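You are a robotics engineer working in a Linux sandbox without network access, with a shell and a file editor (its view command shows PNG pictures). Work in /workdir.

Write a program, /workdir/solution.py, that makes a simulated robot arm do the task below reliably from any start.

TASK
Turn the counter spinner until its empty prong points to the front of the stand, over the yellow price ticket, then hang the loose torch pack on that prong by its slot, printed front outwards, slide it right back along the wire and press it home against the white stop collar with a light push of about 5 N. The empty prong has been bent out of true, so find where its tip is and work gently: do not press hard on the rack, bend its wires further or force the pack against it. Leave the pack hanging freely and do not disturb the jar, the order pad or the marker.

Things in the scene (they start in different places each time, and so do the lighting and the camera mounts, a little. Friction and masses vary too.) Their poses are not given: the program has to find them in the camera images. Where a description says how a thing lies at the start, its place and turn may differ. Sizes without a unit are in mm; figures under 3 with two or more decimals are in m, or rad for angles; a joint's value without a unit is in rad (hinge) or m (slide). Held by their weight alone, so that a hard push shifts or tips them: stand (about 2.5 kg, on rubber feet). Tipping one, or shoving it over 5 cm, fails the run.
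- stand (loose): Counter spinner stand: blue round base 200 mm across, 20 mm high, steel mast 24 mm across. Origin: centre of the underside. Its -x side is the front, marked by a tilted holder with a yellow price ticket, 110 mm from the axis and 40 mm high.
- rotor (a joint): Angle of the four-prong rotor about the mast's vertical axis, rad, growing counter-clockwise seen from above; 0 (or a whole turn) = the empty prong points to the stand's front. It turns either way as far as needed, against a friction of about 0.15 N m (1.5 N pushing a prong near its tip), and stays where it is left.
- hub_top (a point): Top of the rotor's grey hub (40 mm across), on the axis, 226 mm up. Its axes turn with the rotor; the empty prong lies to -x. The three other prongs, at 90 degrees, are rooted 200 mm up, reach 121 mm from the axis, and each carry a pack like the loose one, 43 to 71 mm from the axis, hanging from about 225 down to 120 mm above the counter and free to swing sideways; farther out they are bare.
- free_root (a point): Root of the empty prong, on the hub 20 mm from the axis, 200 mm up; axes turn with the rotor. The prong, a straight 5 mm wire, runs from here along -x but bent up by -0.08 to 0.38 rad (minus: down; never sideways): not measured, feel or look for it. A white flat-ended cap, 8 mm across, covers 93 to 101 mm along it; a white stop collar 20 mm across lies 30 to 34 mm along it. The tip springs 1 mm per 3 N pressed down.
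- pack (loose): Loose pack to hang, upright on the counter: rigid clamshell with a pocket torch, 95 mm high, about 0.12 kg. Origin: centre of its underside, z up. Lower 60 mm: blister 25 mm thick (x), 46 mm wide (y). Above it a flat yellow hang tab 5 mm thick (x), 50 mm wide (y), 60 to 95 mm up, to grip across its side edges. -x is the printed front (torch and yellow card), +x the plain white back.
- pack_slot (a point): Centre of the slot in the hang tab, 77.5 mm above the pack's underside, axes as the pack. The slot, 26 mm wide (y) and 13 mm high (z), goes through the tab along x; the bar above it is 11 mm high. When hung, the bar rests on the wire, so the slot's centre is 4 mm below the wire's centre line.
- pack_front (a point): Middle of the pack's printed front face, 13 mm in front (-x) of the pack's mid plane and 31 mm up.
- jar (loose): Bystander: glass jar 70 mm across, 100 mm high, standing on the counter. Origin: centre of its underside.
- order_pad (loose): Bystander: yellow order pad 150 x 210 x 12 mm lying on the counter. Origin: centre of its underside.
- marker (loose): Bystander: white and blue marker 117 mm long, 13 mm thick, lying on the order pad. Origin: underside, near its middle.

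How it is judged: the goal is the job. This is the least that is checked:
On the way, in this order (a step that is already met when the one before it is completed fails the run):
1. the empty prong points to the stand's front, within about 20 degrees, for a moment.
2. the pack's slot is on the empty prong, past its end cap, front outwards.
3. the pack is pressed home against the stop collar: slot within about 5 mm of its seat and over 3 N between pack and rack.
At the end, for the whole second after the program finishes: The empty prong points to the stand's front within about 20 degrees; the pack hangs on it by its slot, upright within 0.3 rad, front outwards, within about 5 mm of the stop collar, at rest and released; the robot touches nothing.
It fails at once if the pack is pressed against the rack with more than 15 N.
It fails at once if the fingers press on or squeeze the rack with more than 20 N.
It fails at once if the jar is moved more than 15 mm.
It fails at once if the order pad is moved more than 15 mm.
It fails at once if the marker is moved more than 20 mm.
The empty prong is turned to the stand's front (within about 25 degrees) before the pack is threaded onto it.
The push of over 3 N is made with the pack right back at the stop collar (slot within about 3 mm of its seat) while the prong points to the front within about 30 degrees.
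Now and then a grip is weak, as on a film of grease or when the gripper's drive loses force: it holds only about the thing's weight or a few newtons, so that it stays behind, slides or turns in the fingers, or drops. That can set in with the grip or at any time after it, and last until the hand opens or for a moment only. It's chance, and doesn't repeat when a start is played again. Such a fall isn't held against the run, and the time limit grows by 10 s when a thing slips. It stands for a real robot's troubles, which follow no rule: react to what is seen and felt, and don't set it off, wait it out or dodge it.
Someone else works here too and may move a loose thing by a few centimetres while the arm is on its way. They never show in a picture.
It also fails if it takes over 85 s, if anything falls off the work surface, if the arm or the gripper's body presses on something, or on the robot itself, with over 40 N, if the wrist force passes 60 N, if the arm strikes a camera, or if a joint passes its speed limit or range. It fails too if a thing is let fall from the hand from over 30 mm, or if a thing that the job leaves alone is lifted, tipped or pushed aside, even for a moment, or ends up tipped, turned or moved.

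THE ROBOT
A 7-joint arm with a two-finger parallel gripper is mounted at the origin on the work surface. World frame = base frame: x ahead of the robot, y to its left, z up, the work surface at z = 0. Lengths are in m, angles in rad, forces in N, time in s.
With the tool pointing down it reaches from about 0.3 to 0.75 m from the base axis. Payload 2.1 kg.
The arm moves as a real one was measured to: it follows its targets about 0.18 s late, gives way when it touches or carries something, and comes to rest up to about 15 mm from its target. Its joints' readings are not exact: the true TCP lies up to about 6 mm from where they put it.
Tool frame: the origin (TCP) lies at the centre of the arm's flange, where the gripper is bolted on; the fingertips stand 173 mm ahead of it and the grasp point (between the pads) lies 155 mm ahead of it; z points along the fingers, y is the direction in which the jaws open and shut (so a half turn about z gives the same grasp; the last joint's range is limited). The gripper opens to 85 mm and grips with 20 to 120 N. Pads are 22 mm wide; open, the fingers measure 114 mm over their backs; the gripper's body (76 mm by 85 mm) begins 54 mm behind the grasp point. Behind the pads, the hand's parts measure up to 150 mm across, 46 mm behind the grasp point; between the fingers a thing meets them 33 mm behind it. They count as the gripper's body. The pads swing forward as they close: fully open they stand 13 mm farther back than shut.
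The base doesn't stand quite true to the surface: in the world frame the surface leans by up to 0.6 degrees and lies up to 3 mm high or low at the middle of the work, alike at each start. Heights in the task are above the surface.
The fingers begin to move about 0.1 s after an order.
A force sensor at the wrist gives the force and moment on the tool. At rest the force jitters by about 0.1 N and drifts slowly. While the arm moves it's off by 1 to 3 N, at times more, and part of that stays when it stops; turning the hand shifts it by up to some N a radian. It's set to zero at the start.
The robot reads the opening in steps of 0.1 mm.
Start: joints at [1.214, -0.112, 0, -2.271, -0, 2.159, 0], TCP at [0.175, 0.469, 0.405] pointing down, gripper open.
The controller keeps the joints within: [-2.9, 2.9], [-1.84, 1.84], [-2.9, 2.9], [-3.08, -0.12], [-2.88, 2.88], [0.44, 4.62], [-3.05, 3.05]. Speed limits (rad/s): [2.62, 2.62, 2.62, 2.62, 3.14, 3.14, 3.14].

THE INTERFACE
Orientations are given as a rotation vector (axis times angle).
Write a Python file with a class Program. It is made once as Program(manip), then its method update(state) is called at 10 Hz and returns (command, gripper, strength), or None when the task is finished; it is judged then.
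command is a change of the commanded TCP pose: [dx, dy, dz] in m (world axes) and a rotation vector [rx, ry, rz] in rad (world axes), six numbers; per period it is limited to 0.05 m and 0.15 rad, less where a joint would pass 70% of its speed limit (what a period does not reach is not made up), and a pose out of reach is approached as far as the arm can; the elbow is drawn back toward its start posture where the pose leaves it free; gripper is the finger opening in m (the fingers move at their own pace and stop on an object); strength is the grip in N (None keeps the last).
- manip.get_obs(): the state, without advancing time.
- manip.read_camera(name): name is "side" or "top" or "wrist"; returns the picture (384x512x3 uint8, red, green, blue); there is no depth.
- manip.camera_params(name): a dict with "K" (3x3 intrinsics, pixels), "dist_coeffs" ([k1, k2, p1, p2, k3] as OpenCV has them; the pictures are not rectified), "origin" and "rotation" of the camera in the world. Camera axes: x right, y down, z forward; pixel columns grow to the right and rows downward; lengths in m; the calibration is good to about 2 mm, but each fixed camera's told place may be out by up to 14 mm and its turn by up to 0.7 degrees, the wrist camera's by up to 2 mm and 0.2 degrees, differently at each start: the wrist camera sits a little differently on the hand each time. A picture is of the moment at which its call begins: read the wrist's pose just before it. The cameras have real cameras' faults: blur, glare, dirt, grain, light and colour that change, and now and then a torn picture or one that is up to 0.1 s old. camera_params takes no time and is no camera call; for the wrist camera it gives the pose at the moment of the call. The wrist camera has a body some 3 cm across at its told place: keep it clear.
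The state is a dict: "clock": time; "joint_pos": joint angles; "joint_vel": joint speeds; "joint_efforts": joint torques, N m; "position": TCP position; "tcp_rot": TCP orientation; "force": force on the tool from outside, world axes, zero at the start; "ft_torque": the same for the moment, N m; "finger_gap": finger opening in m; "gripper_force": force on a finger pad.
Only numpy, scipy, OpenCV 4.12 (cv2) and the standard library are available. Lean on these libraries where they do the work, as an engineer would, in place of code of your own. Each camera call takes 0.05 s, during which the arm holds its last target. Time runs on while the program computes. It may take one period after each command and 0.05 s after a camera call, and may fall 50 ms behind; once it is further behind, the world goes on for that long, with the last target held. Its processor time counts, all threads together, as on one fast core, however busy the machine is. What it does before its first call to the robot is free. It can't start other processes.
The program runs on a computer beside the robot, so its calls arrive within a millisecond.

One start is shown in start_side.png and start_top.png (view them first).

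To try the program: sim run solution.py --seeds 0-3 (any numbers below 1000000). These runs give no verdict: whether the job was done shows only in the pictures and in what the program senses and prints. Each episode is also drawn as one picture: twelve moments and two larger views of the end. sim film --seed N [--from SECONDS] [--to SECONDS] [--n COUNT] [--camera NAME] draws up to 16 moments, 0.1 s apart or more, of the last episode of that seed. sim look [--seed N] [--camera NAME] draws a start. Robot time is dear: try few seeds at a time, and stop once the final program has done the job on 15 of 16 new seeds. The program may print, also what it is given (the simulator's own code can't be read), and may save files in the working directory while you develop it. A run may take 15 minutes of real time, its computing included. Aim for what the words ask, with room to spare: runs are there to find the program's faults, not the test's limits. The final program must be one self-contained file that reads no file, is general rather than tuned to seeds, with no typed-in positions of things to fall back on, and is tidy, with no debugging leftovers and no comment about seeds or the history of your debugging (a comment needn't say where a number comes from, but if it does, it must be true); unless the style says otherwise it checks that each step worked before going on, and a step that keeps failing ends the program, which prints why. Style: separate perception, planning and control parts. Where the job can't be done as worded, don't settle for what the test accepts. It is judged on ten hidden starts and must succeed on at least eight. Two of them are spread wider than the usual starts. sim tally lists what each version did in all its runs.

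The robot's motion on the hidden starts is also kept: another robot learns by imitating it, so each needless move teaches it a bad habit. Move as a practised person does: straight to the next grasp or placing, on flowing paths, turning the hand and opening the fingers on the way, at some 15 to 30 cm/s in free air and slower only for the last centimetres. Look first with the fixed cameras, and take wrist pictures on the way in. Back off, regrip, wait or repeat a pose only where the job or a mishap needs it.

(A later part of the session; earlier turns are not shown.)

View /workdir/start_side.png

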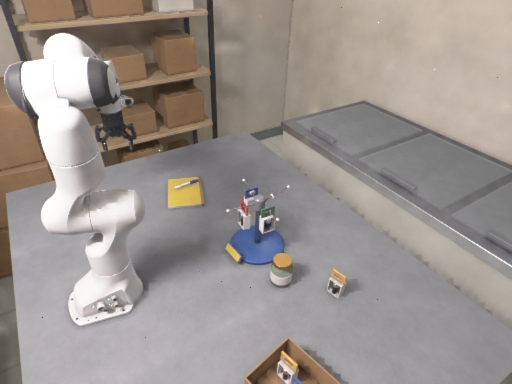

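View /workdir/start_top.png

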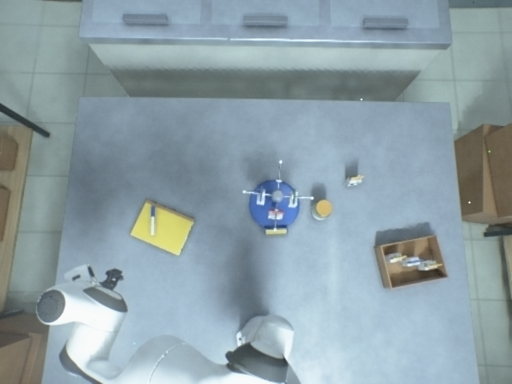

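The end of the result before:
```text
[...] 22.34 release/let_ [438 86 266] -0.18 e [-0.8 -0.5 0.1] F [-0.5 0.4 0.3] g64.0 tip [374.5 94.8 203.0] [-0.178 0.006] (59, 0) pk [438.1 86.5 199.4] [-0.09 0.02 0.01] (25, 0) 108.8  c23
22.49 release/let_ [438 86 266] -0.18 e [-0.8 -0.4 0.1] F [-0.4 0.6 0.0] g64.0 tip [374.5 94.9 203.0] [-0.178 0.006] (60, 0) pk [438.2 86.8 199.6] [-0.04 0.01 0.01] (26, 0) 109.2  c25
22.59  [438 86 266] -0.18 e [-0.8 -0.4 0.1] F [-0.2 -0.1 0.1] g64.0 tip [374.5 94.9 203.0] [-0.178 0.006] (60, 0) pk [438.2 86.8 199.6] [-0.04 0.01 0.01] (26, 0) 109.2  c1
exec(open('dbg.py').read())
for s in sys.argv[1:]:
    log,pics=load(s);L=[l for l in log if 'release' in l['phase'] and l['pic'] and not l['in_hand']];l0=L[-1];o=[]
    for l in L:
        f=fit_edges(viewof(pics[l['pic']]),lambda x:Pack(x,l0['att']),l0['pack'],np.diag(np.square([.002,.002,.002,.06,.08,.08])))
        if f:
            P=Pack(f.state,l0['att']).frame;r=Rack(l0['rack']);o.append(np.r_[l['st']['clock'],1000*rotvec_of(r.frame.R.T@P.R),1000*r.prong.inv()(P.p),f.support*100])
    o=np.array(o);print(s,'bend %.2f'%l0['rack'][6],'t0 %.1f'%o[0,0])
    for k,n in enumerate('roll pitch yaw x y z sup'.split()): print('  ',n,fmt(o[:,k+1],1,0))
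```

```bash
cd /workdir && export OMP_NUM_THREADS=1 OPENBLAS_NUM_THREADS=1; python3 swing.py 9 5 10 11 12; for s in 10 11 5 9; do python3 show.py $s 15 22 1 | grep -B4 -A3 -m1 release | cut -c1-215;  echo; done
```

```text
9 bend 0.33 t0 17.1
   roll [-2 -2 -2 -3 -3 -5 -4 -6 -5 -7 -7 -6 -6 -7 -7 -6 -7 -7 -6 -7 -7 -6 -7 -6 -6]
   pitch [81 96 93 92 92 94 95 94 96 95 95 95 94 94 94 95 93 94 93 94 95 95 95 95 95]
   yaw [5 7 6 5 9 3 3 2 5 0 1 2 2 2 2 3 1 1 1 1 1 1 0 2 2]
   x [-35 -35 -35 -35 -35 -35 -35 -35 -35 -35 -35 -35 -35 -35 -35 -35 -35 -35 -35 -35 -35 -35 -35 -35 -35]
   y [-0 0 -0 -0 -0 -0 -1 -1 -1 -0 -0 -1 -0 -0 -0 -0 -0 -0 -0 -0 -0 -0 -0 -0 -0]
   z [-4 -4 -4 -4 -4 -4 -3 -4 -4 -4 -4 -4 -4 -4 -4 -4 -4 -4 -4 -4 -4 -4 -4 -4 -4]
   sup [75 76 72 76 80 84 84 84 84 88 86 85 84 86 85 84 85 84 85 88 87 87 87 87 87]
5 bend 0.08 t0 17.0
   roll [-13 -17 -9 -11 -18 -15 -10 -19 -17 -10 -17 -17 -14 -15 -20 -14 -14 -16 -19 -18 -17 -18 -16 -17 -17]
   pitch [-3 17 34 -10 14 21 -4 5 19 -2 4 16 -10 2 5 2 0 3 -4 -4 -1 -1 3 1 1]
   yaw [-2 1 -1 1 2 -0 1 1 2 -2 -0 -2 5 -2 1 0 1 -5 3 1 -0 3 0 -1 1]
   x [-36 -37 -37 -37 -36 -36 -36 -36 -36 -36 -36 -36 -36 -36 -36 -36 -36 -36 -36 -36 -36 -36 -36 -36 -36]
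   y [1 1 1 1 1 1 1 1 1 1 1 1 1 1 1 1 1 1 1 1 1 1 1 1 1]
   z [-4 -4 -4 -0 -4 -5 -5 -5 -5 -5 -5 -5 -5 -5 -5 -5 -5 -5 -5 -5 -5 -5 -5 -5 -5]
   sup [62 65 62 65 68 72 71 71 69 70 68 67 67 67 65 66 67 68 66 66 63 67 66 65 65]
10 bend -0.03 t0 17.3
   roll [-47 -35 -0 -37 -42 -8 -24 -50 -19 -16 -43 -30 -14 -35 -34 -19 -28]
   pitch [-29 -20 -8 -24 -22 -22 -23 -21 -21 -21 -18 -22 -20 -22 -20 -21 -20]
   yaw [-5 -7 -12 -10 -3 -10 -5 -7 -7 -7 -9 -5 -4 -9 -7 -6 -5]
   x [-37 -38 -37 -37 -37 -37 -37 -37 -37 -37 -37 -37 -37 -37 -37 -37 -37]
   y [1 1 1 1 1 1 1 0 1 1 1 1 1 1 1 1 1]
   z [-3 -3 -3 -3 2 -2 -2 -3 -2 -2 -2 -2 -2 -2 -2 -2 -2]
   sup [82 81 79 76 73 81 82 85 85 85 78 86 81 87 85 85 83]
11 bend 0.33 t0 17.4
   roll [-14 -13 -13 -14 -13 -11]
   pitch [107 105 105 103 99 94]
   yaw [1 1 2 4 7 4]
   x [-36 -36 -36 -36 -35 -35]
   y [1 1 1 1 0 0]
   z [-4 -5 -5 -5 -5 -5]
   sup [62 63 59 63 67 68]
12 bend 0.01 t0 18.7
   roll [-115 -97 -1 -81 -129 -20 -53 -134 -51 -24 -125 -85 -14 -98 -111 -22 -69 -121 -45 -45 -117 -70 -35 -100 -89 -35]
   pitch [-21 3 8 -3 16 6 -2 11 10 6 9 3 9 6 9 9 7 9 11 8 4 9 13 5 10 8]
   yaw [11 14 6 4 3 3 -2 8 5 3 7 4 1 9 7 4 6 5 3 5 7 6 1 5 7 5]
   x [-38 -38 -38 -37 -37 -37 -37 -37 -37 -37 -37 -37 -37 -37 -37 -37 -37 -37 -37 -37 -37 -37 -37 -37 -37 -37]
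   y [3 4 4 3 3 4 3 3 3 4 3 3 4 3 3 4 3 3 3 3 3 3 3 3 3 3]
   z [-4 -4 -3 -4 -5 -3 -3 -4 -4 -3 -4 -4 -4 -4 -4 -4 -4 -4 -4 -3 -4 -4 -4 -4 -4 -3]
   sup [73 74 68 70 71 74 75 74 77 78 77 75 78 74 76 77 75 77 76 74 76 76 76 76 77 75]
16.48 press_home [580 -1 196] -0.21 e [4.5 -1.8 0.1] F [-5.4 1.0 0.7] g49.1 tip [510.8 11.4 199.7] [6.084 -0.032] (36, 0) pk [-0.4 1.1 150.1] [0.01 0.00 -0.01] (47, 0) 23.9 slot[-36.1 0.9 -4.5] c17
16.62 press_home [580 -1 197] -0.21 e [4.5 -1.8 0.5] F [-5.2 1.1 0.3] g49.1 tip [510.8 11.4 199.7] [6.084 -0.032] (36, 0) pk [-0.4 1.1 150.1] [0.01 0.00 -0.01] (48, 0) 24.3 slot[-36.2 0.9 -4.5] c17
16.73 press_home [576 0 196] -0.22 e [4.5 -1.8 0.8] F [-4.7 1.0 -0.1] g49.1 tip [510.8 11.4 199.7] [6.084 -0.032] (36, 0) pk [-0.4 1.1 150.1] [0.01 0.00 -0.01] (48, 0) 24.3 slot[-36.2 0.9 -4.4] c2
16.82 press_home [575 1 196] -0.22 e [4.6 -1.8 1.0] F [-3.6 0.4 -0.2] g49.1 tip [510.8 11.4 199.7] [6.084 -0.032] (36, 0) pk [-0.4 1.1 150.1] [0.01 0.00 -0.01] (48, 0) 24.3 slot[-36.3 0.9 -4.4] c2
16.93 release/let_ [575 1 196] -0.22 e [2.6 -1.0 0.4] F [-1.2 0.1 -1.4] g49.1 tip [510.8 11.4 199.7] [6.084 -0.032] (36, 0) pk [-0.4 1.1 150.1] [0.01 0.00 -0.01] (48, 0) 24.3 slot[-36.5 0.9 -4.3] c2
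17.02 release/let_ [575 1 196] -0.22 e [0.7 -0.2 0.0] F [-1.8 0.4 -0.4] g49.1 tip [510.8 11.4 199.7] [6.084 -0.032] (36, 0) pk [-0.4 1.1 150.1] [0.01 0.00 -0.01] (48, 0) 24.3 slot[-36.5 0.9 -4.4] c2
17.12 release/let_ [575 1 196] -0.22 e [-0.4 0.2 -0.1] F [-0.4 -0.3 0.1] g62.2 tip [510.8 11.4 199.7] [6.084 -0.032] (36, 0) pk [-0.4 1.1 150.1] [0.01 0.00 -0.01] (48, 0) 24.3 slot[-35.7 0.8 -4.4] c2
17.27 release/let_ [575 1 206] -0.22 e [-0.7 0.6 -0.1] F [-0.3 -0.2 0.1] g64.0 tip [510.8 11.4 199.6] [6.084 -0.033] (37, 0) pk [573.9 -0.7 197.8] [-0.05 -0.02 -0.01] (1, 0) 100.4  c29

16.62 press_home [422 115 205] 2.84 e [3.6 -1.2 -1.0] F [-4.4 0.5 2.3] g49.1 tip [360.9 132.9 235.0] [-0.289 0.331] (46, 0) pk [0.2 -0.6 149.0] [0.00 0.00 -0.00] (46, 0) 18.2 slot[-35.7 0.1 -5.1] c17
16.77 press_home [422 115 205] 2.84 e [3.5 -1.2 -1.0] F [-4.6 0.6 2.6] g49.1 tip [360.9 132.9 235.0] [-0.289 0.331] (46, 0) pk [0.2 -0.6 149.0] [-0.00 0.00 -0.00] (47, 0) 18.6 slot[-35.7 0.1 -5.1] c16
16.88 press_home [418 116 206] 2.84 e [3.5 -1.2 -0.9] F [-4.5 0.6 2.3] g49.1 tip [360.9 132.9 235.0] [-0.289 0.331] (46, 0) pk [0.2 -0.6 149.0] [-0.00 0.00 -0.00] (47, 0) 18.6 slot[-35.7 0.1 -5.1] c2
16.98 press_home [418 116 206] 2.84 e [3.6 -1.2 -0.8] F [-3.1 0.3 1.9] g49.1 tip [360.9 132.9 235.0] [-0.289 0.331] (46, 0) pk [0.2 -0.6 149.0] [-0.00 0.00 -0.00] (47, 0) 18.6 slot[-35.8 0.1 -5.2] c2
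17.07 release/let_ [418 116 206] 2.84 e [1.8 -0.9 -0.3] F [0.0 -0.6 0.9] g49.1 tip [360.9 132.9 235.0] [-0.289 0.331] (46, 0) pk [0.2 -0.6 149.0] [-0.00 0.00 -0.00] (47, 0) 18.6 slot[-36.1 0.4 -5.3] c2
17.18 release/let_ [418 116 206] 2.84 e [0.1 -0.3 -0.1] F [-2.2 0.6 0.9] g49.1 tip [360.9 132.9 235.0] [-0.289 0.331] (46, 0) pk [0.2 -0.6 149.0] [-0.00 0.00 -0.00] (47, 0) 18.6 slot[-35.9 0.4 -5.1] c2
17.27 release/let_ [418 116 206] 2.84 e [-0.0 0.1 0.4] F [-0.1 -0.2 -0.3] g62.2 tip [360.9 132.9 235.0] [-0.289 0.331] (46, 0) pk [0.2 -0.6 149.0] [-0.00 0.00 -0.00] (47, 0) 18.6 slot[-35.5 0.0 -5.5] c2
17.43 release/let_ [418 116 216] 2.84 e [-0.1 0.6 0.6] F [-0.0 -0.3 0.0] g64.0 tip [360.8 132.8 234.9] [-0.290 0.331] (47, 0) pk [419.0 115.7 209.4] [0.02 0.10 -0.00] (1, 0) 100.5  c28

16.20 press_home [418 203 197] 3.00 e [5.0 -1.0 0.7] F [-5.6 0.1 0.9] g49.1 tip [348.9 211.6 209.7] [-0.139 0.085] (44, 0) pk [0.7 -0.6 148.7] [-0.00 0.00 -0.00] (48, 0) 13.1 slot[-36.1 0.4 -4.5] c19
16.35 press_home [418 203 197] 3.00 e [4.8 -1.0 0.7] F [-5.6 -0.2 1.1] g49.1 tip [348.9 211.6 209.7] [-0.139 0.085] (44, 0) pk [0.7 -0.6 148.7] [-0.00 0.00 -0.00] (49, 0) 13.4 slot[-36.1 0.3 -4.4] c19
16.45 press_home [414 203 197] 3.00 e [4.7 -1.0 0.7] F [-5.4 -0.0 1.0] g49.1 tip [348.9 211.6 209.7] [-0.139 0.085] (44, 0) pk [0.7 -0.6 148.7] [-0.00 0.00 -0.00] (49, 0) 13.4 slot[-36.1 0.3 -4.4] c3
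16.55 press_home [413 204 196] 3.00 e [4.6 -1.0 0.7] F [-4.4 -0.5 0.6] g49.1 tip [348.9 211.6 209.7] [-0.139 0.085] (44, 0) pk [0.7 -0.6 148.7] [-0.00 0.00 -0.00] (49, 0) 13.4 slot[-36.2 0.4 -4.5] c2
16.65 _release/rel [413 204 196] 3.00 e [2.5 -0.7 0.3] F [-1.4 -0.2 -0.5] g49.1 tip [348.9 211.6 209.7] [-0.139 0.085] (44, 0) pk [0.7 -0.6 148.7] [-0.00 0.00 -0.00] (49, 0) 13.4 slot[-36.5 0.5 -4.4] c2
16.75 _release/rel [413 204 196] 3.00 e [0.5 -0.3 0.2] F [-3.0 0.1 0.4] g49.1 tip [348.9 211.6 209.7] [-0.139 0.085] (44, 0) pk [0.7 -0.6 148.7] [-0.00 0.00 -0.00] (49, 0) 13.4 slot[-36.4 0.5 -4.6] c3
16.85 _release/rel [413 204 196] 3.00 e [-0.6 0.2 -0.3] F [-0.2 -0.5 0.1] g62.2 tip [348.9 211.6 209.7] [-0.139 0.085] (44, 0) pk [0.7 -0.6 148.7] [-0.00 0.00 -0.00] (49, 0) 13.4 slot[-35.6 0.2 -4.1] c3
17.00 _release/rel [413 204 207] 3.00 e [-1.3 1.3 -0.4] F [0.3 -0.5 -0.0] g64.0 tip [349.0 211.6 209.7] [-0.139 0.085] (45, 0) pk [412.8 203.2 199.9] [-0.01 -0.01 -0.00] (1, 0) 10.3  c37

16.34 press_home [531 146 210] 0.12 e [4.5 0.6 -0.7] F [-4.7 -1.2 0.9] g48.9 tip [464.2 139.3 235.7] [0.115 0.330] (34, 0) pk [-0.6 -1.0 153.1] [0.01 0.01 0.01] (35, 0) 25.4 slot[-34.7 -0.1 -4.3] c16
16.49 press_home [531 146 210] 0.12 e [4.7 0.6 -0.8] F [-4.8 -1.3 0.7] g48.9 tip [464.2 139.3 235.7] [0.115 0.330] (34, 0) pk [-0.5 -1.0 153.1] [0.01 0.01 0.01] (36, 0) 25.8 slot[-34.7 -0.1 -4.3] c18
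16.59 press_home [527 145 211] 0.12 e [4.7 0.6 -0.8] F [-5.1 -1.1 0.6] g48.9 tip [464.2 139.3 235.7] [0.115 0.330] (34, 0) pk [-0.5 -1.0 153.1] [0.01 0.01 0.01] (36, 0) 25.8 slot[-34.7 -0.1 -4.3] c2
16.69 press_home [526 145 211] 0.12 e [4.9 0.7 -0.8] F [-3.7 -0.7 0.5] g48.9 tip [464.2 139.3 235.7] [0.115 0.330] (34, 0) pk [-0.5 -1.0 153.1] [0.01 0.01 0.01] (36, 0) 25.8 slot[-34.8 -0.1 -4.4] c2
16.79 _release/rel [526 145 211] 0.12 e [2.8 0.4 -0.3] F [-1.1 -0.5 -0.3] g48.9 tip [464.2 139.3 235.7] [0.115 0.330] (34, 0) pk [-0.5 -1.0 153.1] [0.01 0.01 0.01] (36, 0) 25.8 slot[-35.1 -0.1 -4.5] c1
16.89 _release/rel [526 145 211] 0.12 e [0.6 0.1 -0.1] F [-2.0 -0.5 -0.8] g48.9 tip [464.2 139.3 235.7] [0.115 0.330] (34, 0) pk [-0.5 -1.0 153.1] [0.01 0.01 0.01] (36, 0) 25.8 slot[-35.0 -0.2 -4.4] c2
16.99 _release/rel [526 145 211] 0.12 e [-0.5 0.1 -0.4] F [-0.5 -1.0 -0.6] g62.0 tip [464.2 139.3 235.7] [0.115 0.330] (34, 0) pk [-0.5 -1.0 153.1] [0.01 0.01 0.01] (36, 0) 25.8 slot[-34.4 -0.3 -3.8] c2
17.14 _release/rel [526 145 222] 0.12 e [-1.2 0.6 -0.9] F [-0.4 -0.6 -0.1] g64.0 tip [464.1 139.3 235.8] [0.115 0.329] (35, 0) pk [525.0 146.0 210.7] [-0.01 0.08 0.01] (1, 0) 10.3  c25
```

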